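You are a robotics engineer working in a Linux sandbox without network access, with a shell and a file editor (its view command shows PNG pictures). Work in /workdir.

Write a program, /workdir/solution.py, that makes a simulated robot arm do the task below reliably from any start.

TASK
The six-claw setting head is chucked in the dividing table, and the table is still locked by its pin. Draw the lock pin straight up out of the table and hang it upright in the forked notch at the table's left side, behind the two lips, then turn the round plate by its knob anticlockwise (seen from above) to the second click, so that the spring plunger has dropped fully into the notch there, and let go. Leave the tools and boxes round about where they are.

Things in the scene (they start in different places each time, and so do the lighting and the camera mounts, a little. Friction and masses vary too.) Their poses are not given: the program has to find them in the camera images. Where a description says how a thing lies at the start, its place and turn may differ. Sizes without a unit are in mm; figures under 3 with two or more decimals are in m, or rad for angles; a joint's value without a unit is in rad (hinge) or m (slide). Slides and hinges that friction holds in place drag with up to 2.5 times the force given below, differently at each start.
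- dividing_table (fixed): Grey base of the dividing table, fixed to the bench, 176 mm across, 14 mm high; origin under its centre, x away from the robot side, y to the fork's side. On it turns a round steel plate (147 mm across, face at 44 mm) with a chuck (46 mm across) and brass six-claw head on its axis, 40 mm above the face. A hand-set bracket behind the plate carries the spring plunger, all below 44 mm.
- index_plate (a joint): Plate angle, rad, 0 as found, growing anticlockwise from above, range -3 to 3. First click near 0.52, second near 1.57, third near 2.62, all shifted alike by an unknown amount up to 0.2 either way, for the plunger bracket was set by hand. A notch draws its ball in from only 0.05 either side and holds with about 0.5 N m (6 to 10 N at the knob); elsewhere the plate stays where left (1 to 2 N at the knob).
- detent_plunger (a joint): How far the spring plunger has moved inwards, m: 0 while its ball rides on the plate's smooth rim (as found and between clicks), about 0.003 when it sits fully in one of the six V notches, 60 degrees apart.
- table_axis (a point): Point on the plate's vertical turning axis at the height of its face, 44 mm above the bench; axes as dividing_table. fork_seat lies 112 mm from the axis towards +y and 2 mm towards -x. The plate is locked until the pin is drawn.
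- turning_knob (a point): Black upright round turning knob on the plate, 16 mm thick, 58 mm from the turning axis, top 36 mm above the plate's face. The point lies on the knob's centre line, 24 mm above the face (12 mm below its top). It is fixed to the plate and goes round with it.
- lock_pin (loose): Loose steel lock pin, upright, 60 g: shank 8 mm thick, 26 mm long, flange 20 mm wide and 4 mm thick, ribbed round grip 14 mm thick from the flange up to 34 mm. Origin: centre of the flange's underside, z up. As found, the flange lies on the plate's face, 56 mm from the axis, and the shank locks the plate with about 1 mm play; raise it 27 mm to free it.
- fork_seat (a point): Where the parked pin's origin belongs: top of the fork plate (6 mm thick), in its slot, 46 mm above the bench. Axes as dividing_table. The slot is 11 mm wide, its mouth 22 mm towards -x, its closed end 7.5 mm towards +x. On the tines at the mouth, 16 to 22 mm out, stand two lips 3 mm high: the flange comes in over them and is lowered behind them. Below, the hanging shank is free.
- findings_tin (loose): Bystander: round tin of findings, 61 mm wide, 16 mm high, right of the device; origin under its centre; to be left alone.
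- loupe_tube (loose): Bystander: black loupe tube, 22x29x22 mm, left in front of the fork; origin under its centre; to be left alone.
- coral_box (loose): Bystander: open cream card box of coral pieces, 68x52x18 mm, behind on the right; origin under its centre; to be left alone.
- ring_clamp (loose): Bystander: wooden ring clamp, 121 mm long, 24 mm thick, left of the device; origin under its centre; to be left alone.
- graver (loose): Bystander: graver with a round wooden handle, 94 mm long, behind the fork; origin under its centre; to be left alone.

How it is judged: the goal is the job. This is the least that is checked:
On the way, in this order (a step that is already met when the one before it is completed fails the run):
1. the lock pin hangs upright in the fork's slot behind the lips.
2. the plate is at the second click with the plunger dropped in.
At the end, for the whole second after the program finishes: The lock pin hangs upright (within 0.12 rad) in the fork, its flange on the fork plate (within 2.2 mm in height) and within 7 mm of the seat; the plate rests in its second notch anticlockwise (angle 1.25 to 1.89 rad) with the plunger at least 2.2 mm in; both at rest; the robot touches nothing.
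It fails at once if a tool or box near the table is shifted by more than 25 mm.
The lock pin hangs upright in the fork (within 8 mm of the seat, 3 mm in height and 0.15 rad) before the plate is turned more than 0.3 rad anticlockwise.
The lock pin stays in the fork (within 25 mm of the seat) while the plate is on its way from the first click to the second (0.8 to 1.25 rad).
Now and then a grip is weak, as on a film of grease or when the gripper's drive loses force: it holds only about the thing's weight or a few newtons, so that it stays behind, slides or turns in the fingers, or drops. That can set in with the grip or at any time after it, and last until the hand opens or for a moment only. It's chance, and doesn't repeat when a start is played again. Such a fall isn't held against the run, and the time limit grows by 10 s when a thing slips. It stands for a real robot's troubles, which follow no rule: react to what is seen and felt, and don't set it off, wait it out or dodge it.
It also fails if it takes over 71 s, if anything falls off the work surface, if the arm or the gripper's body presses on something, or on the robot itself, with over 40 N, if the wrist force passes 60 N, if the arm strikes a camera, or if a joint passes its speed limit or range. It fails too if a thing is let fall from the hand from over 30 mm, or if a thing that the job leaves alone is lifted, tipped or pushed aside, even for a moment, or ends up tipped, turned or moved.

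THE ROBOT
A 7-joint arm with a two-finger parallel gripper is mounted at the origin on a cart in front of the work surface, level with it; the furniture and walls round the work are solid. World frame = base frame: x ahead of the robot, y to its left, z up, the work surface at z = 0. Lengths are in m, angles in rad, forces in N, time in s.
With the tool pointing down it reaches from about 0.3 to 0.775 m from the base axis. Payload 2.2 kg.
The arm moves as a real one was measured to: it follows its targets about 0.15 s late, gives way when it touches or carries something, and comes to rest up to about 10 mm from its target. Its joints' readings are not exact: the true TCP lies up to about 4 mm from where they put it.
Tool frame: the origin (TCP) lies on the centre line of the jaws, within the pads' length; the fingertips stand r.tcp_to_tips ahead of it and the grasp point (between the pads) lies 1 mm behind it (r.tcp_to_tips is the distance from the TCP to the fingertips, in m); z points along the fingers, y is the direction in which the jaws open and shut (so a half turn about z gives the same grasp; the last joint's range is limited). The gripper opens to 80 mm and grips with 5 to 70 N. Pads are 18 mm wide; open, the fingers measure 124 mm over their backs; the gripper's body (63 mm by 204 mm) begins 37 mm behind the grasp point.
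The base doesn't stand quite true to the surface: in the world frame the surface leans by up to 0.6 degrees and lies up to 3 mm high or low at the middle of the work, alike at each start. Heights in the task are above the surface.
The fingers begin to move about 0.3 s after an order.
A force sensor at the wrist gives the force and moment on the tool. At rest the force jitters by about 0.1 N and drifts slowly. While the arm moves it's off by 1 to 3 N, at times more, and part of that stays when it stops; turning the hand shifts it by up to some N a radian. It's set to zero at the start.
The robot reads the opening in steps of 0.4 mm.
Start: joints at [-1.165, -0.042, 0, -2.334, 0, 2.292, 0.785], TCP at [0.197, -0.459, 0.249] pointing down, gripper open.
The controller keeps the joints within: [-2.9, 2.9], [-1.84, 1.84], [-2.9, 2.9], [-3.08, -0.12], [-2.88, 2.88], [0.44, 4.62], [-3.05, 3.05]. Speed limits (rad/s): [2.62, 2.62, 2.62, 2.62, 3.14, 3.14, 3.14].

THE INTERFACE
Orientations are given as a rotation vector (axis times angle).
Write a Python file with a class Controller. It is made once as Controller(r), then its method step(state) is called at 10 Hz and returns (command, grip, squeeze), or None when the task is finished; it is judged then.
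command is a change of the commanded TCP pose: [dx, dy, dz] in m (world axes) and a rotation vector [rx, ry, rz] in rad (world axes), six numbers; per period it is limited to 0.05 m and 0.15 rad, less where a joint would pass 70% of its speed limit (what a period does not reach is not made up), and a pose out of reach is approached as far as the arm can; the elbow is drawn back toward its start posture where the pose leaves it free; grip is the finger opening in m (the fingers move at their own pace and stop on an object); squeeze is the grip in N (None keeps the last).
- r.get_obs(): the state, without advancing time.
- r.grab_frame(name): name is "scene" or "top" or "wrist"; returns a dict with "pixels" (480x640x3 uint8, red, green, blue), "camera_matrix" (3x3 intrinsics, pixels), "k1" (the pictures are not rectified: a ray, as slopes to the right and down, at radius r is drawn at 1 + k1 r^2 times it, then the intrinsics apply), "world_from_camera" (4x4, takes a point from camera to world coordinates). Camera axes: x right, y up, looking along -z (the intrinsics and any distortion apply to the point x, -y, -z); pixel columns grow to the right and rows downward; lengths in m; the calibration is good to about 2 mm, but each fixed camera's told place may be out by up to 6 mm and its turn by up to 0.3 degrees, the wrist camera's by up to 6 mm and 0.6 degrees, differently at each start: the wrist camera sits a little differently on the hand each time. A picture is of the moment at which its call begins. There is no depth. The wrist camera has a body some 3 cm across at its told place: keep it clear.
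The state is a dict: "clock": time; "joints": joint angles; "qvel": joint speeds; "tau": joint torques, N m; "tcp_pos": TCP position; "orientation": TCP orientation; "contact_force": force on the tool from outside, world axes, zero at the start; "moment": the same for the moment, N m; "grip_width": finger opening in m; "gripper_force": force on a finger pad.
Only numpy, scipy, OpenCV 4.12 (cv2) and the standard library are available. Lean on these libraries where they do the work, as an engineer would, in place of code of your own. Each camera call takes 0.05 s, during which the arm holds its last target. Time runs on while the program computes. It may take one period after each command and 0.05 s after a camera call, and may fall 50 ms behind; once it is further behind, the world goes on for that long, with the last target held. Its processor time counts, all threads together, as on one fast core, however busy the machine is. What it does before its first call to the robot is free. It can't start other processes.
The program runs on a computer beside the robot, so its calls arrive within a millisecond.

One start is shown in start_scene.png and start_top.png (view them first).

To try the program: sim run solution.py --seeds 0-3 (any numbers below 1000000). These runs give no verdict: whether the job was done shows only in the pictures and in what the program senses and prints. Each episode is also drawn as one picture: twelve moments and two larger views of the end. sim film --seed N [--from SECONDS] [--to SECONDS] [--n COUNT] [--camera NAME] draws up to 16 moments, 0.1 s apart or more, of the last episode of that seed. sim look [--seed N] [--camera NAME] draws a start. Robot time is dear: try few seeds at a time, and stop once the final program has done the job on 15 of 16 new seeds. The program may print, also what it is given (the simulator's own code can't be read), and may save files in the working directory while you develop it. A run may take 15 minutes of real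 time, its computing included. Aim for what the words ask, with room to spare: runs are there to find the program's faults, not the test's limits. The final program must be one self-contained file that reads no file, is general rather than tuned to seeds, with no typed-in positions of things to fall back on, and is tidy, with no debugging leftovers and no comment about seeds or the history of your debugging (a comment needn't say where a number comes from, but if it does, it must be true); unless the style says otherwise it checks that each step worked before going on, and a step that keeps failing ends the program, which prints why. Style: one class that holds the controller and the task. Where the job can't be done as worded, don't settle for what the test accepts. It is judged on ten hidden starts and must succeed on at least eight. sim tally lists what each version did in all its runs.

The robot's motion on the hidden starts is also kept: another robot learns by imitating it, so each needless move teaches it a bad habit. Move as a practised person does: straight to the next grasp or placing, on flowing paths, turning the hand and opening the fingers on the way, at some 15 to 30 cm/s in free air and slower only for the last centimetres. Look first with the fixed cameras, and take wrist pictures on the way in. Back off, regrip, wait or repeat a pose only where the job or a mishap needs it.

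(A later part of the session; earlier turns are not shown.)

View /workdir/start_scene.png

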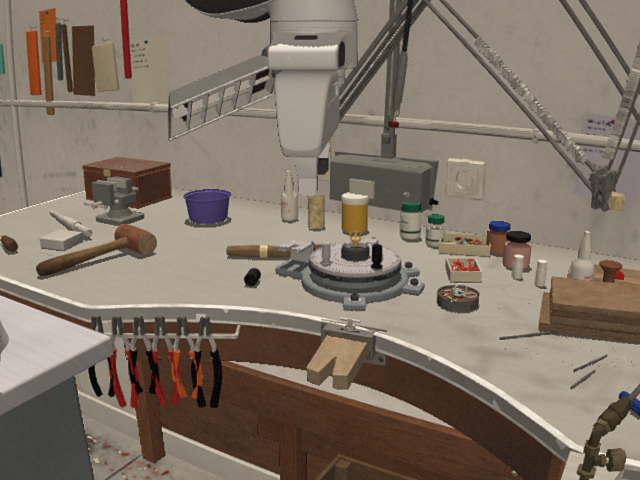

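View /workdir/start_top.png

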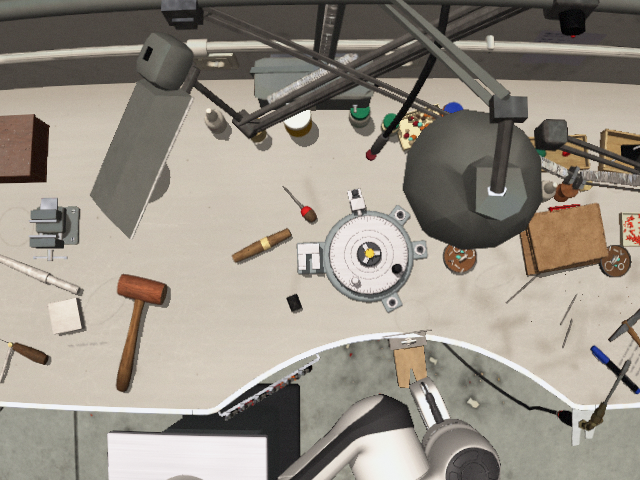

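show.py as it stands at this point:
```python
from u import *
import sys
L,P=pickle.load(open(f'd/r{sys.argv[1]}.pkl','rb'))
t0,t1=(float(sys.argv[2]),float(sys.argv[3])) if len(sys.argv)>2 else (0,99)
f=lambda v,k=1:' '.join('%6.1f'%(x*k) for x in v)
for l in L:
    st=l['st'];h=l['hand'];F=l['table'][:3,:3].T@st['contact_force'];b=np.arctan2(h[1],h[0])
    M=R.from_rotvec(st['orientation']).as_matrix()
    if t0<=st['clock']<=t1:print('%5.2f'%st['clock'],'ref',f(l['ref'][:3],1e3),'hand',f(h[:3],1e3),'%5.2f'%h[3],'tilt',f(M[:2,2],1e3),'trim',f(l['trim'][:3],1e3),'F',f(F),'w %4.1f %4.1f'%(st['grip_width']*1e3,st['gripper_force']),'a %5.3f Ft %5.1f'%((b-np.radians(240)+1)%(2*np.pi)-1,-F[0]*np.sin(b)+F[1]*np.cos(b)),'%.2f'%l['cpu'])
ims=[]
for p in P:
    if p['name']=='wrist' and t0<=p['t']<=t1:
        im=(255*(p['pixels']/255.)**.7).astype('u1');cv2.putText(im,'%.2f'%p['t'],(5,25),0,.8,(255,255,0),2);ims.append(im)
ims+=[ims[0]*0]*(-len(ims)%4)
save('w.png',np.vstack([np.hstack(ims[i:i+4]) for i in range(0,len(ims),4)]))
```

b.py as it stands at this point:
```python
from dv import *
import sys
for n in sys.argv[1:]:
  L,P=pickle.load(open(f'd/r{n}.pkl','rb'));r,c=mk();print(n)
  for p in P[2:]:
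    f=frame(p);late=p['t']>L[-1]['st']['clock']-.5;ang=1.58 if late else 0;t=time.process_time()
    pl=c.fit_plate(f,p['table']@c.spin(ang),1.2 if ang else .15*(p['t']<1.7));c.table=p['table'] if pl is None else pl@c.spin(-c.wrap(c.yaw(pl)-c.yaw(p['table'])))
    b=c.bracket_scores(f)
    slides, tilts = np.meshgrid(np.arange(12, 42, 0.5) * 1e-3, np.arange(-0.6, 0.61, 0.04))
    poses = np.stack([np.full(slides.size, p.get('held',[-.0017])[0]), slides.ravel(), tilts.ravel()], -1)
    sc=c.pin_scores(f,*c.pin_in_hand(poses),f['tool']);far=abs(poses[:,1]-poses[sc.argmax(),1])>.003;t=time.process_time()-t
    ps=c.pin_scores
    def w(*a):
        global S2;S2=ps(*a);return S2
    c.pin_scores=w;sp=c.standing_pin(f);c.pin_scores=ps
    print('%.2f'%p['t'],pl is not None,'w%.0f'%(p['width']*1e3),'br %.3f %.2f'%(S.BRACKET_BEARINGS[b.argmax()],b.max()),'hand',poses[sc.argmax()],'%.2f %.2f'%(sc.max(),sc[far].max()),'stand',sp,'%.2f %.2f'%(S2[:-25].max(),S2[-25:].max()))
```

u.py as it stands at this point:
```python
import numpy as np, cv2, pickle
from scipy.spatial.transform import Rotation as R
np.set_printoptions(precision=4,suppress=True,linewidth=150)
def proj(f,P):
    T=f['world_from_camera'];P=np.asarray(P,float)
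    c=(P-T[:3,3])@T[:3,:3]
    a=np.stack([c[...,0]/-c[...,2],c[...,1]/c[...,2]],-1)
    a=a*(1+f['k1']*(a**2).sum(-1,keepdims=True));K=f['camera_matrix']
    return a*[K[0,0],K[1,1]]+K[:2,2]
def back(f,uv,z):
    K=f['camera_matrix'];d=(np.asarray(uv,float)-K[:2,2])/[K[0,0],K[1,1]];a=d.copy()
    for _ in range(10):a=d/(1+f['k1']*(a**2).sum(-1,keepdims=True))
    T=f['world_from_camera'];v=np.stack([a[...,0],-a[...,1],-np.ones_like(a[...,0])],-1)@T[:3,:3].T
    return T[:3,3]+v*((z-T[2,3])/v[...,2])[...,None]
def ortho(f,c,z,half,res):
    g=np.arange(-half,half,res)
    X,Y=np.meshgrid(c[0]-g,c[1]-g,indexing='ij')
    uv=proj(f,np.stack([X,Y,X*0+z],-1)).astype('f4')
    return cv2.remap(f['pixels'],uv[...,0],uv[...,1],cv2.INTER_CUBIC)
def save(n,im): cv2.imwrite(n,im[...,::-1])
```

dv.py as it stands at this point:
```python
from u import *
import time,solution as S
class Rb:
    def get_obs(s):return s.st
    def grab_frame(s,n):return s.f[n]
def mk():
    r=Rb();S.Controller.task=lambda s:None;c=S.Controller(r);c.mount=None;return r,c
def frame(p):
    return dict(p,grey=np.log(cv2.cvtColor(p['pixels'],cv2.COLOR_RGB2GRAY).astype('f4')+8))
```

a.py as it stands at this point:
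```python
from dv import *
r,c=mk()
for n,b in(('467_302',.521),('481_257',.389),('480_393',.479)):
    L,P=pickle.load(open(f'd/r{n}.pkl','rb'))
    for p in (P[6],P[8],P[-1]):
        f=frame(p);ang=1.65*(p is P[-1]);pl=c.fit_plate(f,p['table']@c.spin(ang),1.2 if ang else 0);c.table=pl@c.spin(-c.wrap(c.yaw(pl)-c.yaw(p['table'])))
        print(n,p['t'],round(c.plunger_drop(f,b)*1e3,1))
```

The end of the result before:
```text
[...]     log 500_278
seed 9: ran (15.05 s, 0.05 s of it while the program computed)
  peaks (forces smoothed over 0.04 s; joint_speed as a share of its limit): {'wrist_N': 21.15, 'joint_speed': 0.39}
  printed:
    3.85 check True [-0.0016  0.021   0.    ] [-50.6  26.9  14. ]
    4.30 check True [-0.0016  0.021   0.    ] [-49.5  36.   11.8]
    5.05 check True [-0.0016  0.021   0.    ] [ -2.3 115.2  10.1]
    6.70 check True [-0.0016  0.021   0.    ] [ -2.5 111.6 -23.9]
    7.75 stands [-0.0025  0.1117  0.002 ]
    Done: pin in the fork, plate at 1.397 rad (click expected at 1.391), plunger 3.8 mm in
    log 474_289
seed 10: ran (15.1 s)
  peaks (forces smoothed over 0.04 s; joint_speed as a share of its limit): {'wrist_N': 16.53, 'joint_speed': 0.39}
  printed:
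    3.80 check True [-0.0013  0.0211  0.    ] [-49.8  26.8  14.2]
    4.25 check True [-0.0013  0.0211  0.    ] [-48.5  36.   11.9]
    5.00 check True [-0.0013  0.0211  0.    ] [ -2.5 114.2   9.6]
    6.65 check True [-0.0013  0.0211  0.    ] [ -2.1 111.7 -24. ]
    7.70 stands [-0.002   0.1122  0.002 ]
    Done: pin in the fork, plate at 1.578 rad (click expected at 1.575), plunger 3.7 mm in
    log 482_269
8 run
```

```bash
cd /workdir; python3 show.py 485_291 10.2 99 | cut -c1-175; echo; python3 show.py 504_232 10.2 99 | cut -c1-175; echo;python3 show.py 470_326 4.9 8 | cut -c1-150; python3 b.py 470_326
```

View /workdir/w.png

```text
10.20 ref  -29.0  -50.3   24.0 hand  -27.1  -50.3   22.8 -2.14 tilt   -2.2   -4.7 trim    1.8   -0.8    1.8 F    0.9   -1.1    0.2 w 34.0  0.0 a 0.030 Ft   1.3 0.00
10.30 ref  -29.0  -50.3   24.0 hand  -27.6  -50.3   22.6 -2.13 tilt   -1.7   -3.8 trim    1.4   -0.7    2.0 F    1.0   -1.2   -0.1 w 34.0  0.0 a 0.021 Ft   1.5 0.04
10.45 ref  -29.0  -50.3   24.0 hand  -27.9  -51.0   23.5 -2.12 tilt    0.1   -2.2 trim    1.1   -0.4    2.0 F    0.7   -0.8   -0.0 w 23.1  0.0 a 0.023 Ft   1.0 0.00
10.55 ref  -28.3  -50.7   24.0 hand  -28.6  -50.8   23.8 -2.12 tilt    1.0   -1.5 trim    1.1   -0.4    2.0 F    2.3   -3.7   -6.6 w 15.5 15.0 a 0.011 Ft   3.8 0.00
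10.65 ref  -27.1  -51.3   24.0 hand  -28.6  -50.8   23.8 -2.11 tilt    1.4   -1.6 trim    1.1   -0.4    2.0 F    1.4   -2.0   -0.5 w 15.5 15.0 a 0.011 Ft   2.2 0.00
10.75 ref  -24.2  -52.7   24.0 hand  -28.6  -50.8   23.7 -2.10 tilt    1.1   -1.3 trim    1.1   -0.4    2.0 F   -0.1   -1.5    0.8 w 15.5 15.0 a 0.012 Ft   0.7 0.00
10.85 ref  -19.7  -54.6   24.0 hand  -28.1  -51.0   23.8 -2.09 tilt    1.0   -1.4 trim    1.1   -0.4    2.0 F   -0.7   -1.6   -0.3 w 15.5 15.0 a 0.020 Ft   0.1 0.00
10.95 ref  -13.8  -56.3   24.0 hand  -27.5  -51.1   23.9 -2.05 tilt   -0.7   -0.4 trim    1.1   -0.4    2.0 F   -2.4   -0.7   -1.0 w 15.5 15.0 a 0.030 Ft  -1.8 0.00
11.05 ref   -7.3  -57.5   24.0 hand  -26.1  -51.6   23.9 -1.99 tilt   -4.4    2.4 trim    1.1   -0.4    2.0 F   -4.3   -0.2   -1.1 w 15.5 15.0 a 0.056 Ft  -3.7 0.00
11.15 ref   -0.4  -58.0   24.0 hand  -22.9  -52.9   23.8 -1.91 tilt   -6.7    3.7 trim    1.1   -0.4    2.0 F   -5.5    1.9    2.1 w 15.5 15.0 a 0.116 Ft  -5.8 0.00
11.25 ref    6.9  -57.6   24.0 hand  -18.6  -54.4   23.9 -1.81 tilt   -9.0    4.7 trim    1.1   -0.4    2.0 F   -4.9   -1.1   -2.6 w 15.5 15.1 a 0.195 Ft  -4.3 0.00
11.35 ref   14.2  -56.2   24.0 hand  -13.0  -55.9   23.9 -1.70 tilt  -10.2    4.6 trim    1.1   -0.4    2.0 F   -6.0    0.6    0.1 w 15.5 15.1 a 0.295 Ft  -6.0 0.00
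11.45 ref   21.2  -54.0   24.0 hand   -6.3  -57.0   23.9 -1.59 tilt  -10.1    3.3 trim    1.1   -0.4    2.0 F   -5.2   -3.8   -5.8 w 15.5 15.1 a 0.414 Ft  -4.7 0.00
11.55 ref   27.7  -50.9   24.0 hand    0.2  -57.3   23.9 -1.48 tilt  -11.5    2.5 trim    1.1   -0.4    2.0 F   -6.5   -3.0   -2.4 w 15.9 15.1 a 0.527 Ft  -6.5 0.00
11.65 ref   33.8  -47.2   24.0 hand    7.0  -56.9   23.9 -1.37 tilt  -11.3    0.9 trim    1.1   -0.4    2.0 F   -4.6   -3.5   -0.6 w 15.9 15.1 a 0.646 Ft  -5.0 0.00
11.75 ref   39.5  -42.4   24.0 hand   12.0  -55.9   23.9 -1.26 tilt  -17.3    0.8 trim    1.1   -0.4    2.0 F   -9.9   -3.9   -1.5 w 15.9 15.1 a 0.735 Ft -10.5 0.00
11.85 ref   44.7  -36.9   24.0 hand   13.9  -54.7   23.8 -1.15 tilt  -24.7    1.7 trim    1.1   -0.4    2.0 F   -5.7   -6.7   -3.4 w 15.9 15.0 a 0.773 Ft  -7.2 0.00
11.95 ref   49.1  -30.8   24.0 hand   23.5  -51.6   23.8 -1.04 tilt  -17.2   -2.0 trim    1.1   -0.4    2.0 F   -6.4   -9.8   -3.7 w 15.9 15.0 a 0.951 Ft  -9.9 0.00
12.05 ref   52.4  -24.8   24.0 hand   31.2  -47.7   23.7 -0.92 tilt  -14.2   -5.6 trim    1.1   -0.4    2.0 F   -7.3   -6.7    0.1 w 15.9 15.0 a 1.103 Ft  -9.8 0.00
12.15 ref   54.7  -19.3   24.0 hand   37.7  -42.8   23.7 -0.81 tilt  -10.4   -8.1 trim    1.1   -0.4    2.0 F   -4.3   -6.9   -0.3 w 15.9 15.0 a 1.246 Ft  -7.8 0.00
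12.25 ref   56.0  -14.9   24.0 hand   43.0  -37.6   23.7 -0.70 tilt   -7.6  -10.3 trim    1.1   -0.4    2.0 F   -3.0   -8.3   -1.7 w 15.9 15.0 a 1.375 Ft  -8.3 0.00
12.35 ref   56.7  -12.2   24.0 hand   46.4  -33.0   23.7 -0.60 tilt   -6.4  -12.3 trim    1.1   -0.4    2.0 F    0.9  -12.8   -4.4 w 15.9 15.0 a 1.477 Ft  -9.9 0.00
12.45 ref   57.0  -11.0   24.0 hand   49.4  -28.4   23.7 -0.50 tilt   -3.5  -13.3 trim    1.1   -0.4    2.0 F   -1.9  -10.2   -6.0 w 15.9 15.0 a 1.574 Ft  -9.8 0.00
12.55 ref   57.0  -10.6   24.0 hand   51.4  -24.5   23.6 -0.42 tilt   -1.2  -13.1 trim    1.1   -0.4    2.0 F   -1.7   -7.1   -4.1 w 15.5 15.0 a 1.650 Ft  -7.1 0.00
12.65 ref   57.1  -10.4   24.0 hand   53.1  -20.9   23.6 -0.37 tilt    1.0  -11.0 trim    1.1   -0.4    2.0 F   -1.6   -6.7   -3.1 w 15.5 15.0 a 1.720 Ft  -6.8 0.00
12.75 ref   57.1  -10.2   24.0 hand   53.8  -19.3   23.6 -0.35 tilt    2.1   -9.9 trim    1.1   -0.4    2.0 F   -2.7   -7.3   -3.7 w 15.5 15.0 a 1.750 Ft  -7.8 0.00
12.85 ref   57.2   -9.8   24.0 hand   53.8  -19.3   23.6 -0.34 tilt    2.1   -9.9 trim    1.1   -0.4    2.0 F   -2.6   -6.9   -3.4 w 15.5 15.0 a 1.750 Ft  -7.4 0.00
12.95 ref   57.2   -9.5   24.0 hand   53.8  -19.3   23.6 -0.34 tilt    2.1   -9.9 trim    1.1   -0.4    2.0 F   -2.3   -6.7   -3.2 w 15.5 15.0 a 1.749 Ft  -7.1 0.00
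13.05 ref   57.3   -9.1   24.0 hand   53.8  -19.3   23.6 -0.34 tilt    2.2   -9.9 trim    1.1   -0.4    2.0 F   -2.2   -6.6   -3.0 w 15.5 15.0 a 1.750 Ft  -6.9 0.00
13.15 ref   57.3   -8.7   24.0 hand   53.8  -19.3   23.6 -0.34 tilt    2.2   -9.9 trim    1.1   -0.4    2.0 F   -2.6   -6.6   -2.8 w 15.5 15.0 a 1.750 Ft  -7.1 0.00
13.25 ref   57.4   -8.4   24.0 hand   53.8  -19.3   23.6 -0.34 tilt    2.4   -9.6 trim    1.1   -0.4    2.0 F   -3.3   -7.4   -2.9 w 15.5 15.0 a 1.750 Ft  -8.1 0.00
13.35 ref   57.4   -8.0   24.0 hand   53.8  -19.3   23.6 -0.34 tilt    3.0   -8.4 trim    1.1   -0.4    2.0 F   -3.2   -7.5   -2.5 w 15.5 15.0 a 1.751 Ft  -8.1 0.00
13.45 ref   53.8  -19.2   24.0 hand   53.8  -19.2   23.6 -0.34 tilt    3.6   -7.2 trim    1.1   -0.4    2.0 F   -3.4   -7.6   -1.6 w 15.5 15.0 a 1.751 Ft  -8.3 0.00
13.55 ref   53.8  -19.2   24.0 hand   53.7  -19.3   23.5 -0.34 tilt    3.5   -6.8 trim    1.1   -0.4    2.0 F   -3.0   -5.6   -1.0 w 15.5 15.0 a 1.749 Ft  -6.3 0.00
13.65 ref   53.8  -19.2   24.0 hand   53.6  -19.8   23.6 -0.34 tilt    5.9   -1.9 trim    1.1   -0.4    2.0 F   -1.2    0.9   -0.9 w 15.5 15.0 a 1.741 Ft   0.4 0.00
13.75 ref   53.8  -19.2   24.0 hand   53.6  -19.7   23.6 -0.34 tilt    8.2    2.9 trim    1.1   -0.4    2.0 F   -1.2    0.6   -0.5 w 15.5 15.0 a 1.742 Ft   0.2 0.00
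13.85 ref   53.8  -19.2   25.0 hand   54.0  -20.1   23.9 -0.33 tilt    9.3    3.1 trim    1.0   -0.2    2.0 F   -0.9   -0.2    0.2 w 21.9  0.0 a 1.739 Ft  -0.5 0.00
13.95 ref   53.8  -19.2   31.0 hand   54.6  -20.3   24.3 -0.33 tilt   10.2    2.5 trim    0.8    0.1    2.0 F   -1.4   -0.1   -0.0 w 31.0  0.0 a 1.738 Ft  -0.6 0.00
14.05 ref   53.8  -19.2   42.0 hand   54.8  -20.3   24.6 -0.33 tilt    9.2    1.4 trim    0.7    0.3    1.9 F   -1.0   -0.2   -0.5 w 33.6  0.0 a 1.739 Ft  -0.5 0.00
14.15 ref   53.8  -19.2   53.0 hand   54.6  -20.2   27.1 -0.33 tilt    6.0    0.6 trim    0.6    0.4    2.0 F   -1.2    0.3    0.0 w 34.0  0.0 a 1.741 Ft  -0.1 0.00
14.25 ref   53.8  -19.2   59.0 hand   55.2  -20.3   34.7 -0.33 tilt    4.4   -0.9 trim    0.4    0.6    2.1 F   -0.8   -0.5   -0.7 w 34.0  0.0 a 1.742 Ft  -0.8 0.00
14.35 ref   53.8  -19.2   60.0 hand   56.0  -20.7   47.0 -0.33 tilt    3.7   -2.5 trim    0.1    0.8    2.0 F   -1.2   -0.7    0.9 w 34.0  0.0 a 1.740 Ft  -1.1 0.00
14.45 ref   53.8  -19.2   60.0 hand   55.9  -20.7   58.8 -0.33 tilt    2.2   -2.9 trim   -0.3    1.1    1.2 F   -1.7    1.3    0.4 w 34.0  0.0 a 1.740 Ft   0.6 0.00
14.55 ref   53.8  -19.2   60.0 hand   54.4  -19.8   64.5 -0.32 tilt    0.0   -1.9 trim   -0.3    1.2   -0.0 F   -1.0   -0.1    1.2 w 34.0  0.0 a 1.746 Ft  -0.4 0.00
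14.65 ref   53.8  -19.2   60.0 hand   53.7  -17.7   63.9 -0.32 tilt   -2.9    0.6 trim   -0.3    1.2   -0.0 F   -0.6   -0.4   -0.1 w 34.0  0.0 a 1.777 Ft  -0.6 0.06

10.20 ref  -29.0  -50.3   24.0 hand  -27.4  -49.5   23.2 -2.14 tilt   -0.5   -4.9 trim    2.5   -0.6    1.7 F   -0.1   -1.0   -0.2 w 34.0  0.0 a 0.018 Ft   0.4 0.00
10.30 ref  -29.0  -50.3   24.0 hand  -27.8  -49.4   23.1 -2.13 tilt   -0.1   -4.0 trim    2.2   -0.7    1.9 F   -0.0   -0.5   -0.1 w 34.0  0.0 a 0.010 Ft   0.3 0.04
10.45 ref  -29.0  -50.3   24.0 hand  -27.9  -50.3   23.8 -2.12 tilt    1.4   -2.5 trim    1.8   -0.5    1.9 F    0.3   -1.1    0.2 w 23.1  0.0 a 0.018 Ft   0.8 0.00
10.55 ref  -28.1  -50.8   24.0 hand  -28.2  -50.5   24.1 -2.12 tilt    2.1   -1.7 trim    1.8   -0.5    1.9 F    1.0   -2.3   -3.4 w 15.5 15.0 a 0.015 Ft   2.0 0.00
10.65 ref  -26.9  -51.4   24.0 hand  -28.2  -50.5   24.0 -2.11 tilt    1.9   -1.2 trim    1.8   -0.5    1.9 F    0.4   -0.9   -0.2 w 15.5 15.0 a 0.014 Ft   0.8 0.00
10.75 ref  -24.1  -52.8   24.0 hand  -28.0  -50.6   24.0 -2.10 tilt    1.6   -1.0 trim    1.8   -0.5    1.9 F   -1.9   -0.2    1.7 w 15.5 15.0 a 0.017 Ft  -1.6 0.00
10.85 ref  -19.6  -54.6   24.0 hand  -27.5  -50.8   24.1 -2.08 tilt    1.8   -1.2 trim    1.8   -0.5    1.9 F   -1.1   -0.5   -0.7 w 15.5 15.0 a 0.028 Ft  -0.7 0.00
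10.95 ref  -14.0  -56.3   24.0 hand  -26.5  -51.3   24.1 -2.05 tilt    0.8   -0.4 trim    1.8   -0.5    1.9 F   -1.0   -1.1   -2.6 w 15.5 15.0 a 0.047 Ft  -0.3 0.00
11.05 ref   -8.0  -57.5   24.0 hand  -24.2  -52.2   24.1 -1.99 tilt   -2.0    1.4 trim    1.8   -0.5    1.9 F   -1.5   -0.1   -2.8 w 15.5 15.0 a 0.089 Ft  -1.3 0.00
11.15 ref   -1.6  -58.0   24.0 hand  -20.9  -53.5   24.1 -1.90 tilt   -4.6    2.9 trim    1.8   -0.5    1.9 F   -3.8   -0.5   -3.3 w 15.5 15.0 a 0.152 Ft  -3.3 0.00
11.25 ref    4.9  -57.8   24.0 hand  -16.0  -55.1   24.1 -1.80 tilt   -5.2    3.0 trim    1.8   -0.5    1.9 F   -6.6   -0.3    3.0 w 15.5 15.0 a 0.242 Ft  -6.3 0.00
11.35 ref   11.5  -56.8   24.0 hand  -10.2  -56.4   24.1 -1.70 tilt   -5.0    2.7 trim    1.8   -0.5    1.9 F   -5.0   -1.0   -1.9 w 15.5 15.0 a 0.344 Ft  -4.8 0.00
11.45 ref   18.1  -55.1   24.0 hand   -4.4  -57.2   24.0 -1.59 tilt   -7.2    3.0 trim    1.8   -0.5    1.9 F  -13.3    2.9   12.0 w 15.9 14.9 a 0.447 Ft -13.5 0.00
11.55 ref   25.1  -52.3   24.0 hand   -4.2  -56.4   24.1 -1.48 tilt  -21.7   10.4 trim    1.8   -0.5    1.9 F  -14.1   -0.8    2.0 w 15.9 15.0 a 0.450 Ft -14.0 0.00
11.65 ref   31.7  -48.6   24.0 hand   -4.2  -55.5   24.1 -1.37 tilt  -34.7   14.9 trim    1.8   -0.5    1.9 F  -18.6   -0.2    2.5 w 15.9 15.0 a 0.449 Ft -18.6 0.00
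11.75 ref   37.8  -44.0   24.0 hand   -2.0  -55.0   24.1 -1.26 tilt  -42.1   15.2 trim    1.8   -0.5    1.9 F   -5.5   -7.3  -13.6 w 15.9 15.0 a 0.487 Ft  -5.2 0.00
11.85 ref   43.2  -38.7   24.0 hand   10.7  -54.5   24.0 -1.15 tilt  -30.5    7.7 trim    1.8   -0.5    1.9 F   -5.1   -6.3   -4.9 w 15.9 15.0 a 0.718 Ft  -6.2 0.00
11.95 ref   47.5  -33.3   24.0 hand   23.3  -51.3   24.0 -1.03 tilt  -19.4    2.2 trim    1.8   -0.5    1.9 F   -2.5   -3.4   -2.4 w 15.9 15.0 a 0.950 Ft  -3.7 0.00
12.05 ref   49.9  -29.6   24.0 hand   31.7  -47.0   24.0 -0.92 tilt  -14.2   -1.2 trim    1.8   -0.5    1.9 F   -7.1   -7.2   -1.7 w 15.9 15.0 a 1.117 Ft  -9.9 0.00
12.15 ref   50.9  -27.8   24.0 hand   37.7  -42.5   24.0 -0.81 tilt  -11.5   -3.2 trim    1.8   -0.5    1.9 F   -5.5   -7.6   -2.5 w 15.9 15.0 a 1.248 Ft  -9.2 0.00
12.25 ref   51.3  -27.1   24.0 hand   41.4  -38.9   23.9 -0.73 tilt  -11.5   -4.2 trim    1.8   -0.5    1.9 F   -5.0   -6.1    0.3 w 15.9 15.0 a 1.339 Ft  -7.9 0.00
12.35 ref   51.4  -26.8   24.0 hand   43.9  -36.0   23.9 -0.66 tilt   -9.9   -3.7 trim    1.8   -0.5    1.9 F   -2.7   -4.9   -1.9 w 15.5 15.0 a 1.409 Ft  -5.5 0.00
12.45 ref   51.5  -26.7   24.0 hand   46.4  -33.2   23.9 -0.63 tilt   -7.4   -2.4 trim    1.8   -0.5    1.9 F   -6.5   -4.9    2.5 w 15.5 15.0 a 1.473 Ft  -7.8 0.00
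12.55 ref   51.7  -26.3   24.0 hand   46.3  -33.3   23.9 -0.62 tilt   -8.4   -2.1 trim    1.8   -0.5    1.9 F   -4.7   -3.9   -0.9 w 15.5 15.0 a 1.471 Ft  -5.9 0.00
12.65 ref   51.9  -25.9   24.0 hand   46.3  -33.3   23.9 -0.61 tilt   -8.4   -2.1 trim    1.8   -0.5    1.9 F   -4.7   -3.7   -0.7 w 15.5 15.0 a 1.471 Ft  -5.8 0.00
12.75 ref   52.1  -25.5   24.0 hand   46.3  -33.3   23.9 -0.61 tilt   -8.3   -2.1 trim    1.8   -0.5    1.9 F   -4.7   -4.0   -0.8 w 15.5 15.0 a 1.471 Ft  -6.0 0.00
12.85 ref   52.3  -25.0   24.0 hand   46.3  -33.3   23.9 -0.61 tilt   -8.4   -2.1 trim    1.8   -0.5    1.9 F   -4.6   -3.7   -0.8 w 15.5 15.0 a 1.471 Ft  -5.7 0.00
12.95 ref   52.5  -24.6   24.0 hand   46.3  -33.3   23.9 -0.61 tilt   -8.4   -2.1 trim    1.8   -0.5    1.9 F   -4.6   -3.6   -0.8 w 15.5 15.0 a 1.471 Ft  -5.6 0.00
13.05 ref   52.7  -24.2   24.0 hand   46.3  -33.3   23.9 -0.61 tilt   -8.3   -2.1 trim    1.8   -0.5    1.9 F   -4.7   -4.2   -0.7 w 15.5 15.0 a 1.472 Ft  -6.2 0.00
13.15 ref   52.9  -23.8   24.0 hand   46.4  -33.2   23.9 -0.61 tilt   -8.4   -2.1 trim    1.8   -0.5    1.9 F   -4.9   -4.8   -0.9 w 15.5 15.0 a 1.473 Ft  -6.8 0.00
13.25 ref   53.1  -23.4   24.0 hand   46.4  -33.1   23.9 -0.61 tilt   -8.3   -2.1 trim    1.8   -0.5    1.9 F   -5.0   -5.5   -1.1 w 15.5 15.0 a 1.474 Ft  -7.3 0.00
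13.35 ref   53.3  -23.0   24.0 hand   46.4  -33.1   23.9 -0.61 tilt   -8.3   -2.1 trim    1.8   -0.5    1.9 F   -5.3   -5.6   -0.7 w 15.5 15.0 a 1.474 Ft  -7.6 0.00
13.45 ref   53.4  -22.6   24.0 hand   46.4  -33.1   23.9 -0.61 tilt   -8.5   -2.0 trim    1.8   -0.5    1.9 F   -6.1   -5.9    0.5 w 15.5 15.0 a 1.475 Ft  -8.3 0.00
13.55 ref   53.6  -22.2   24.0 hand   46.4  -33.1   23.9 -0.61 tilt   -9.1   -2.0 trim    1.8   -0.5    1.9 F   -6.6   -6.1    0.8 w 15.5 15.0 a 1.475 Ft  -8.8 0.00
13.65 ref   53.7  -21.9   24.0 hand   46.5  -33.1   23.9 -0.61 tilt   -9.7   -2.1 trim    1.8   -0.5    1.9 F   -7.0   -6.3    1.3 w 15.5 15.0 a 1.476 Ft  -9.2 0.00
13.75 ref   53.9  -21.5   24.0 hand   46.5  -33.0   23.9 -0.61 tilt  -10.3   -2.2 trim    1.8   -0.5    1.9 F   -7.5   -6.1    1.5 w 15.5 15.0 a 1.477 Ft  -9.3 0.00
13.85 ref   54.0  -21.1   24.0 hand   46.5  -33.0   23.8 -0.61 tilt  -11.0   -2.3 trim    1.8   -0.5    1.9 F   -7.7   -6.5    2.0 w 15.5 15.0 a 1.477 Ft  -9.7 0.00
13.95 ref   54.1  -20.8   24.0 hand   46.5  -33.0   23.8 -0.61 tilt  -11.5   -2.4 trim    1.8   -0.5    1.9 F   -8.4   -6.8    2.5 w 15.9 15.0 a 1.478 Ft -10.4 0.00
14.05 ref   54.3  -20.5   24.0 hand   46.5  -33.0   23.8 -0.61 tilt  -12.0   -2.6 trim    1.8   -0.5    1.9 F   -8.3   -6.8    2.9 w 15.9 15.0 a 1.478 Ft -10.3 0.00
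14.15 ref   54.4  -20.1   24.0 hand   46.5  -32.9   23.8 -0.61 tilt  -12.5   -2.7 trim    1.8   -0.5    1.9 F   -8.9   -6.9    3.3 w 15.9 15.0 a 1.478 Ft -10.8 0.00
14.25 ref   46.6  -32.9   24.0 hand   46.6  -32.9   23.8 -0.61 tilt  -12.9   -2.8 trim    1.8   -0.5    1.9 F   -8.9   -7.1    3.6 w 15.9 15.0 a 1.479 Ft -10.9 0.00
14.35 ref   46.6  -32.9   24.0 hand   46.5  -33.1   23.8 -0.61 tilt  -13.3   -2.9 trim    1.8   -0.5    1.9 F   -8.3   -4.9    4.2 w 15.9 15.0 a 1.476 Ft  -8.9 0.00
14.45 ref   46.6  -32.9   24.0 hand   46.2  -33.5   23.9 -0.61 tilt   -9.3    1.2 trim    1.8   -0.5    1.9 F   -2.7    0.7    0.1 w 15.5 15.0 a 1.466 Ft  -1.0 0.00
14.55 ref   46.6  -32.9   24.0 hand   46.2  -33.5   23.9 -0.61 tilt   -2.0    3.3 trim    1.8   -0.5    1.9 F   -1.5    0.4   -0.5 w 15.5 14.9 a 1.466 Ft  -0.5 0.00
14.65 ref   46.6  -32.9   25.0 hand   46.9  -33.7   24.2 -0.61 tilt    2.8    2.2 trim    1.7   -0.3    1.8 F   -0.6    0.1   -0.2 w 21.9  0.0 a 1.472 Ft  -0.3 0.00
14.75 ref   46.6  -32.9   31.0 hand   47.4  -33.8   24.5 -0.60 tilt    4.8    1.4 trim    1.6   -0.1    1.7 F   -0.6    0.3   -0.0 w 31.0  0.0 a 1.475 Ft  -0.1 0.00
14.85 ref   46.6  -32.9   42.0 hand   47.6  -33.8   24.9 -0.60 tilt    5.4    1.1 trim    1.4    0.1    1.6 F   -0.2    0.3   -0.3 w 33.6  0.0 a 1.477 Ft   0.1 0.00
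14.95 ref   46.6  -32.9   53.0 hand   48.1  -33.9   27.3 -0.60 tilt    6.5    0.0 trim    1.2    0.3    1.7 F   -0.2    0.0   -0.4 w 34.0  0.0 a 1.480 Ft  -0.1 0.00
15.05 ref   46.6  -32.9   59.0 hand   48.6  -34.1   34.3 -0.60 tilt    5.4   -0.7 trim    1.0    0.5    1.8 F    0.2    0.0   -0.1 w 34.0  0.0 a 1.482 Ft   0.1 0.00
15.15 ref   46.6  -32.9   60.0 hand   49.4  -34.4   46.3 -0.60 tilt    4.9   -1.9 trim    0.6    0.8    1.8 F   -0.0    1.0   -0.3 w 34.0  0.0 a 1.486 Ft   0.8 0.00
15.25 ref   46.6  -32.9   60.0 hand   49.4  -34.3   58.1 -0.60 tilt    3.7   -2.2 trim    0.1    1.1    1.1 F    0.6   -0.1    0.5 w 34.0  0.0 a 1.488 Ft   0.2 0.00
15.35 ref   46.6  -32.9   60.0 hand   47.7  -33.4   64.1 -0.60 tilt    1.4   -1.2 trim   -0.0    1.2   -0.0 F   -0.3   -0.3    1.1 w 34.0  0.0 a 1.483 Ft  -0.4 0.00
15.45 ref   46.6  -32.9   60.0 hand   46.7  -31.8   63.7 -0.60 tilt   -1.5    0.8 trim   -0.0    1.2   -0.0 F    0.1    1.1   -0.8 w 34.0  0.0 a 1.496 Ft   0.9 0.05

 4.95 ref   -1.9  112.2   58.1 hand   -1.3  115.2   57.8  0.01 tilt    2.1    2.9 trim    0.8   -1.9    0.1 F   -0.5    0.8   -0.6 w 13.6 10.8 a 3.676
 5.05 ref   -1.9  112.2   57.3 hand   -1.4  114.5   57.4 -0.00 tilt    0.4    2.0 trim    0.6   -2.0    0.3 F   -0.7    0.1   -1.0 w 13.6 10.8 a 3.677
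 5.20 ref   -1.9  112.2   54.9 hand   -2.5  110.5   57.2 -0.01 tilt   -1.1    0.2 trim    0.8   -1.4    0.5 F   -0.6   -1.1   -0.4 w 13.6 10.8 a 3.688
 5.30 ref   -1.9  112.2   54.1 hand   -2.6  110.2   57.1 -0.01 tilt   -1.3    0.1 trim    1.0   -0.9    0.5 F   -0.1   -0.8   -0.6 w 13.6 10.8 a 3.689
 5.40 ref   -1.9  112.2   54.1 hand   -2.7  110.3   56.2 -0.01 tilt   -1.7    0.6 trim    1.2   -0.6    0.5 F   -0.4   -0.8   -1.0 w 13.6 10.8 a 3.689
 5.50 ref   -1.9  112.2   54.1 hand   -2.4  110.7   54.7 -0.01 tilt   -0.8    0.7 trim    1.3   -0.3    0.5 F   -0.5   -0.7   -0.5 w 13.6 10.8 a 3.687
 5.60 ref   -1.9  112.2   54.1 hand   -2.1  111.4   53.5 -0.01 tilt   -0.2    0.9 trim    1.3   -0.1    0.7 F    0.1   -0.8   -1.0 w 13.6 10.8 a 3.684
 5.70 ref   -1.9  112.2   53.8 hand   -1.7  111.9   53.3 -0.00 tilt    0.3    0.8 trim    1.3   -0.1    0.7 F   -0.1   -1.0   -0.8 w 13.6 10.8 a 3.680
 5.80 ref   -1.9  112.2   52.0 hand   -1.4  112.1   53.4 -0.00 tilt    0.3    0.1 trim    1.1   -0.1    0.7 F   -0.2   -0.9   -0.2 w 13.6 10.8 a 3.678
 5.90 ref   -1.9  112.2   47.8 hand   -1.4  112.0   53.4 -0.00 tilt   -0.0   -0.7 trim    1.1    0.0    0.7 F   -0.3   -1.1   -0.5 w 13.6 10.8 a 3.678
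 6.00 ref   -1.9  112.2   41.6 hand   -1.6  111.8   53.0 -0.00 tilt   -0.6   -1.3 trim    1.0    0.1    0.7 F   -0.3   -1.2   -0.1 w 13.6 10.8 a 3.679
 6.10 ref   -1.9  112.2   34.6 hand   -1.8  111.9   50.9  0.00 tilt   -1.2   -1.5 trim    1.0    0.1    0.7 F   -0.7   -0.6    0.0 w 13.6 10.8 a 3.681
 6.20 ref   -1.9  112.2   28.4 hand   -2.2  112.1   46.1  0.00 tilt   -1.9   -1.0 trim    1.1    0.1    0.7 F   -0.8   -1.4   -0.2 w 13.6 10.8 a 3.685
 6.30 ref   -1.9  112.2   24.2 hand   -2.9  112.4   39.0  0.00 tilt   -2.3   -0.3 trim    1.3    0.1    0.7 F   -1.5   -0.8   -0.8 w 13.6 10.8 a 3.691
 6.40 ref   -1.9  112.2   22.4 hand   -3.5  112.5   31.4  0.00 tilt   -2.3    0.1 trim    1.6   -0.0    0.7 F   -0.6   -0.8   -1.2 w 13.6 10.8 a 3.696
 6.50 ref   -1.9  112.2   22.1 hand   -3.2  112.5   25.3  0.00 tilt   -1.7    0.2 trim    1.8   -0.1    0.7 F    0.4   -1.1   -1.2 w 13.6 10.8 a 3.694
 6.60 ref   -1.9  112.2   22.1 hand   -2.2  112.2   22.1  0.00 tilt   -0.0   -0.3 trim    1.8   -0.1    0.7 F   -0.7   -0.5    0.3 w 13.6 10.8 a 3.684
 6.70 ref   -1.9  112.2   22.1 hand   -1.1  111.8   21.9  0.00 tilt    1.4   -1.2 trim    1.6    0.0    0.7 F   -0.3   -0.6   -0.1 w 13.6 10.8 a 3.675
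 6.80 ref   -1.9  112.2   22.1 hand   -0.9  111.6   21.8  0.00 tilt    1.5   -1.9 trim    1.6    0.0    0.7 F   -0.7   -1.0   -0.5 w 13.6 10.8 a 3.673
 6.95 ref   -1.9  112.2   22.1 hand   -0.9  111.6   21.8  0.00 tilt    1.3   -2.1 trim    1.6    0.0    0.7 F   -0.2   -0.7   -0.5 w 13.6 10.8 a 3.673
 7.05 ref   -1.9  112.2   22.1 hand   -0.9  111.7   21.8  0.00 tilt    1.2   -2.1 trim    1.6    0.0    0.7 F   -0.4   -1.1   -0.6 w 13.6 10.8 a 3.673
 7.15 ref   -1.9  112.2   22.1 hand   -0.9  111.7   21.7  0.00 tilt    1.2   -2.1 trim    1.6    0.0    0.7 F   -0.5   -0.7   -0.3 w 13.6 10.8 a 3.673
 7.25 ref   -1.9  112.2   23.2 hand   -0.9  111.7   21.7  0.00 tilt    1.1   -2.1 trim    1.3    0.2    0.7 F   -0.4   -1.1    0.2 w 19.7  0.0 a 3.674
 7.35 ref   -1.9  112.2   29.5 hand   -0.9  111.7   21.7  0.00 tilt    1.0   -2.0 trim    1.1    0.4    0.8 F   -0.3   -0.7   -0.0 w 29.5  0.0 a 3.674
 7.45 ref   -1.9  112.2   41.1 hand   -0.9  111.6   21.7  0.00 tilt    1.0   -2.2 trim    1.0    0.5    1.0 F   -0.7   -1.1   -0.5 w 33.3  0.0 a 3.674
 7.55 ref   -1.9  112.2   52.6 hand   -0.6  111.4   23.8  0.00 tilt    1.7   -2.9 trim    0.8    0.6    1.2 F   -1.3   -1.0   -0.8 w 34.0  0.0 a 3.670
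 7.65 ref   -1.9  112.2   58.9 hand    0.2  111.0   31.4  0.00 tilt    1.3   -3.1 trim    0.6    0.8    1.6 F   -0.4   -0.9   -1.0 w 34.0  0.0 a 3.663
 7.75 ref   -1.9  112.2   60.0 hand    1.5  110.6   44.3 -0.00 tilt    1.9   -3.6 trim    0.1    1.1    1.7 F   -0.3   -0.2   -0.8 w 34.0  0.0 a 3.652
 7.85 ref   -2.0  111.7   60.0 hand    1.6  110.8   57.3 -0.00 tilt    1.6   -3.7 trim   -0.5    1.5    1.2 F    0.2   -1.8    0.4 w 34.0  0.0 a 3.650
 8.00 ref   -2.5  108.5   60.0 hand   -1.6  112.4   64.9  0.00 tilt   -1.1   -2.5 trim   -0.4    1.3   -0.0 F    0.1   -0.4    0.4 w 34.0  0.0 a 3.680
470_326
1.65 True w34 br 0.109 0.00 hand [0.    0.012 0.6  ] 0.29 0.16 stand [-0.0495  0.028   0.    ] 0.23 0.82
2.80 True w34 br 0.109 0.00 hand [ 0.      0.0195 -0.04  ] 0.62 0.48 stand [-0.049  0.028  0.   ] 0.15 0.86
3.85 True w14 br 0.109 0.00 hand [-0.0011  0.021  -0.04  ] 0.82 0.54 stand [-0.0485  0.0275  0.    ] 0.31 0.45
4.30 True w14 br 0.109 0.00 hand [-0.0011  0.0205 -0.04  ] 0.83 0.53 stand [-0.049  0.028  0.   ] 0.23 0.49
5.05 True w14 br 0.175 0.79 hand [-0.0011  0.021  -0.04  ] 0.85 0.54 stand [-0.0475  0.029   0.    ] 0.26 0.37
6.80 True w14 br 0.181 0.40 hand [-0.0011  0.018  -0.04  ] 0.80 0.52 stand [-0.0035  0.1117  0.002 ] 0.82 0.18
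7.85 True w34 br 0.177 0.78 hand [-0.0011  0.0375  0.2   ] 0.45 0.39 stand [-0.0035  0.1117  0.002 ] 0.85 0.34
9.30 True w34 br 0.177 0.79 hand [-0.0011  0.013   0.6   ] 0.15 0.12 stand [-0.0475  0.027   0.    ] 0.01 0.32
10.45 True w34 br 0.109 0.00 hand [-0.0011  0.026  -0.04  ] 0.46 0.45 stand None 0.00 0.02
13.80 True w34 br 0.175 0.81 hand [-0.0011  0.0125  0.6   ] 0.47 0.43 stand None 0.03 0.04
```

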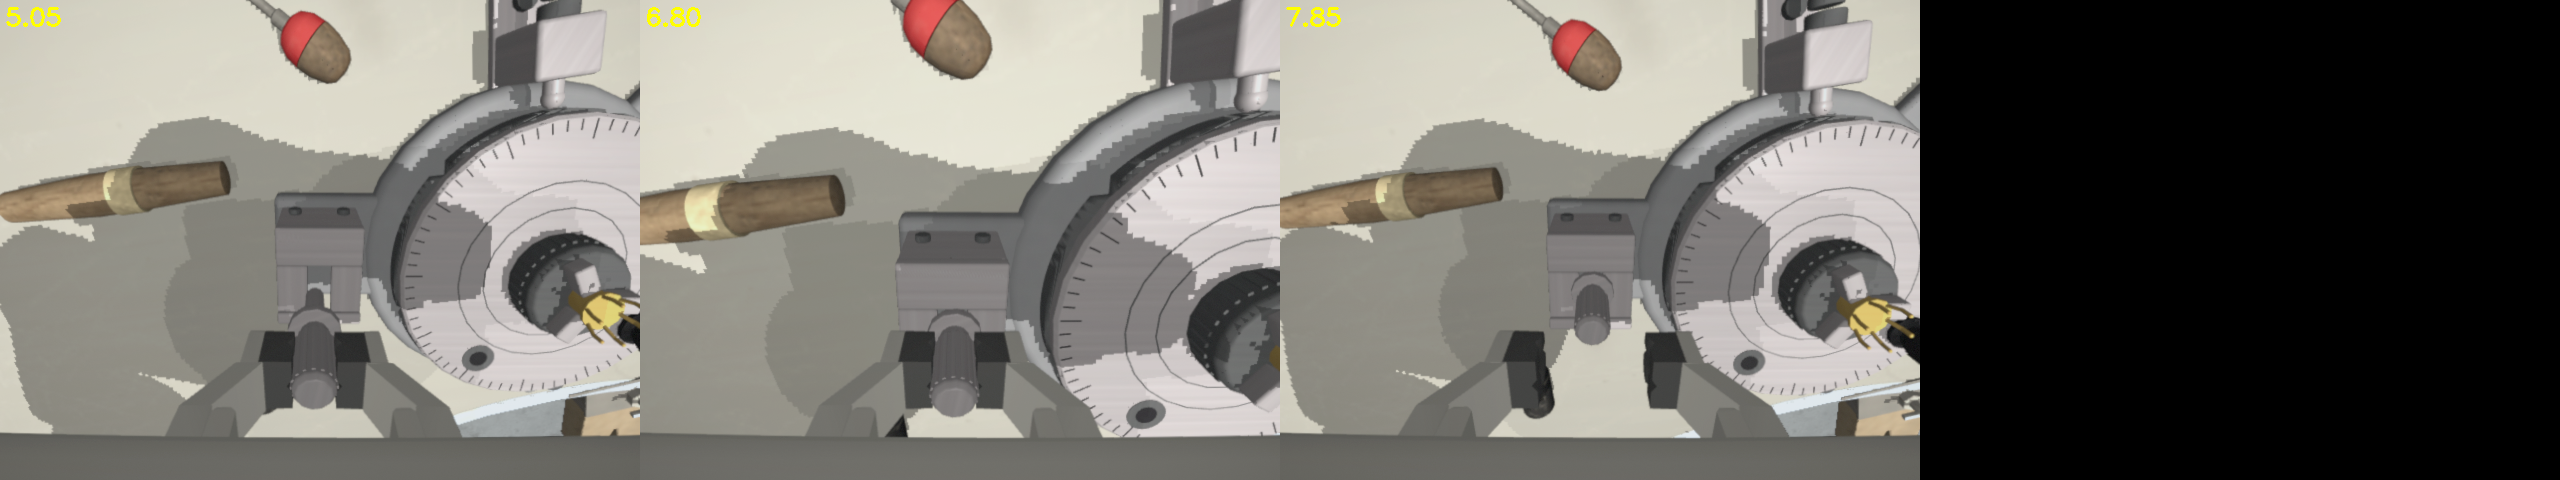

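```bash
cd /workdir; cat > wk.py <<'E'
from u import *
import glob,os,sys
for fn in sorted(glob.glob('d/r*.pkl'),key=os.path.getmtime)[-int(sys.argv[1]):]:
    L,P=pickle.load(open(fn,'rb'));last=None;o=[]
    for l in L:
        st=l['st'];v=round(st['gripper_force'])
        if last is None or abs(v-last)>1:o.append('%.1f:%dN/%.1f'%(st['clock'],v,st['grip_width']*1e3));last=v
    print(fn,*o[1:])
E
python3 wk.py 11
```

```text
d/r480_393.pkl 3.5:30N/13.2 7.9:0N/19.3 11.9:30N/15.5 17.0:1N/21.5
d/r467_302.pkl 3.1:30N/13.2 6.9:0N/19.3 10.1:3N/18.1 10.2:15N/15.5 13.1:0N/21.9
d/r481_257.pkl 3.0:30N/13.2 6.9:0N/19.3 10.2:2N/18.1 10.2:15N/15.5 13.1:0N/21.9
d/r512_366.pkl 3.1:21N/13.6 3.2:30N/13.2 7.3:0N/19.3 10.7:15N/15.5 13.0:0N/21.9
d/r488_276.pkl 3.0:22N/13.6 3.1:30N/13.2 7.2:0N/19.3 10.6:15N/15.5 13.0:0N/21.9
d/r485_291.pkl 3.0:22N/13.6 3.1:30N/13.2 7.1:0N/19.3 10.6:15N/15.5 13.8:0N/21.9
d/r470_326.pkl 3.0:22N/13.6 3.1:30N/13.2 3.2:13N/13.6 3.4:11N/13.6 7.2:0N/19.7 10.7:15N/15.5 13.0:0N/21.9
d/r504_232.pkl 3.0:21N/13.6 3.1:30N/13.2 7.1:0N/19.3 10.6:15N/15.5 14.7:0N/21.9
d/r482_269.pkl 3.0:21N/13.6 3.1:30N/13.2 7.1:0N/19.3 10.6:15N/15.5 12.9:0N/21.9
d/r500_278.pkl 3.0:21N/13.6 3.1:30N/13.2 7.1:0N/19.3 10.6:15N/15.5 12.8:0N/21.9
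d/r474_289.pkl 3.0:21N/13.6 3.1:30N/13.2 7.2:0N/19.3 10.6:15N/15.5 12.9:0N/21.9
```

```bash
cd /workdir; cat > a.py <<'E'
from dv import *
import glob
r,c=mk();R0=S.PIN_RIMS;res={k:[] for k in('hole+','hole-','fork+','fork-')}
hole=c.polar(S.PIN_RADIUS,S.PIN_BEARING)+np.mgrid[-1:1.1:.5,-1:1.1:.5,0:1].reshape(3,-1).T*1e-3
fork=S.SEAT+np.mgrid[-18:5:.5,-2:2.1:.5,0:1].reshape(3,-1).T*1e-3
for fn in glob.glob('d/r*.pkl'):
    L,P=pickle.load(open(fn,'rb'))
    if '480_393' in fn:P=[p for p in P if p['t']<3 or 4.2<p['t']<6 or 8.5<p['t']]
    for p in P[2:]:
        if p['t']>8.8 or 6<p['t']<7.2:continue
        f=frame(p);T=c.fit_plate(f,p['table'],.15*(p['t']<1.8))
        if T is None:print('nofit',fn,p['t']);continue
        for nm,pl,pres in(('hole',hole,p['t']<3),('fork',fork,p['t']>7)):
            sc=[]
            for rims in(R0[:3],R0[3:]):
                S.PIN_RIMS=rims;sc.append(c.pin_scores(f,pl,np.broadcast_to([0,0,1.],pl.shape),T))
            res[nm+'-+'[pres]].append(np.minimum(*sc).max())
for k,v in res.items():print(k,np.sort(v).round(2)[[0,1,2,-3,-2,-1]])
E
python3 a.py
```

```text
hole+ [0.39 0.48 0.51 0.8  0.81 0.84]
hole- [-0.05 -0.05 -0.05  0.32  0.37  0.39]
fork+ [0.   0.   0.41 0.8  0.81 0.85]
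fork- [0.   0.   0.   0.25 0.27 0.28]
```

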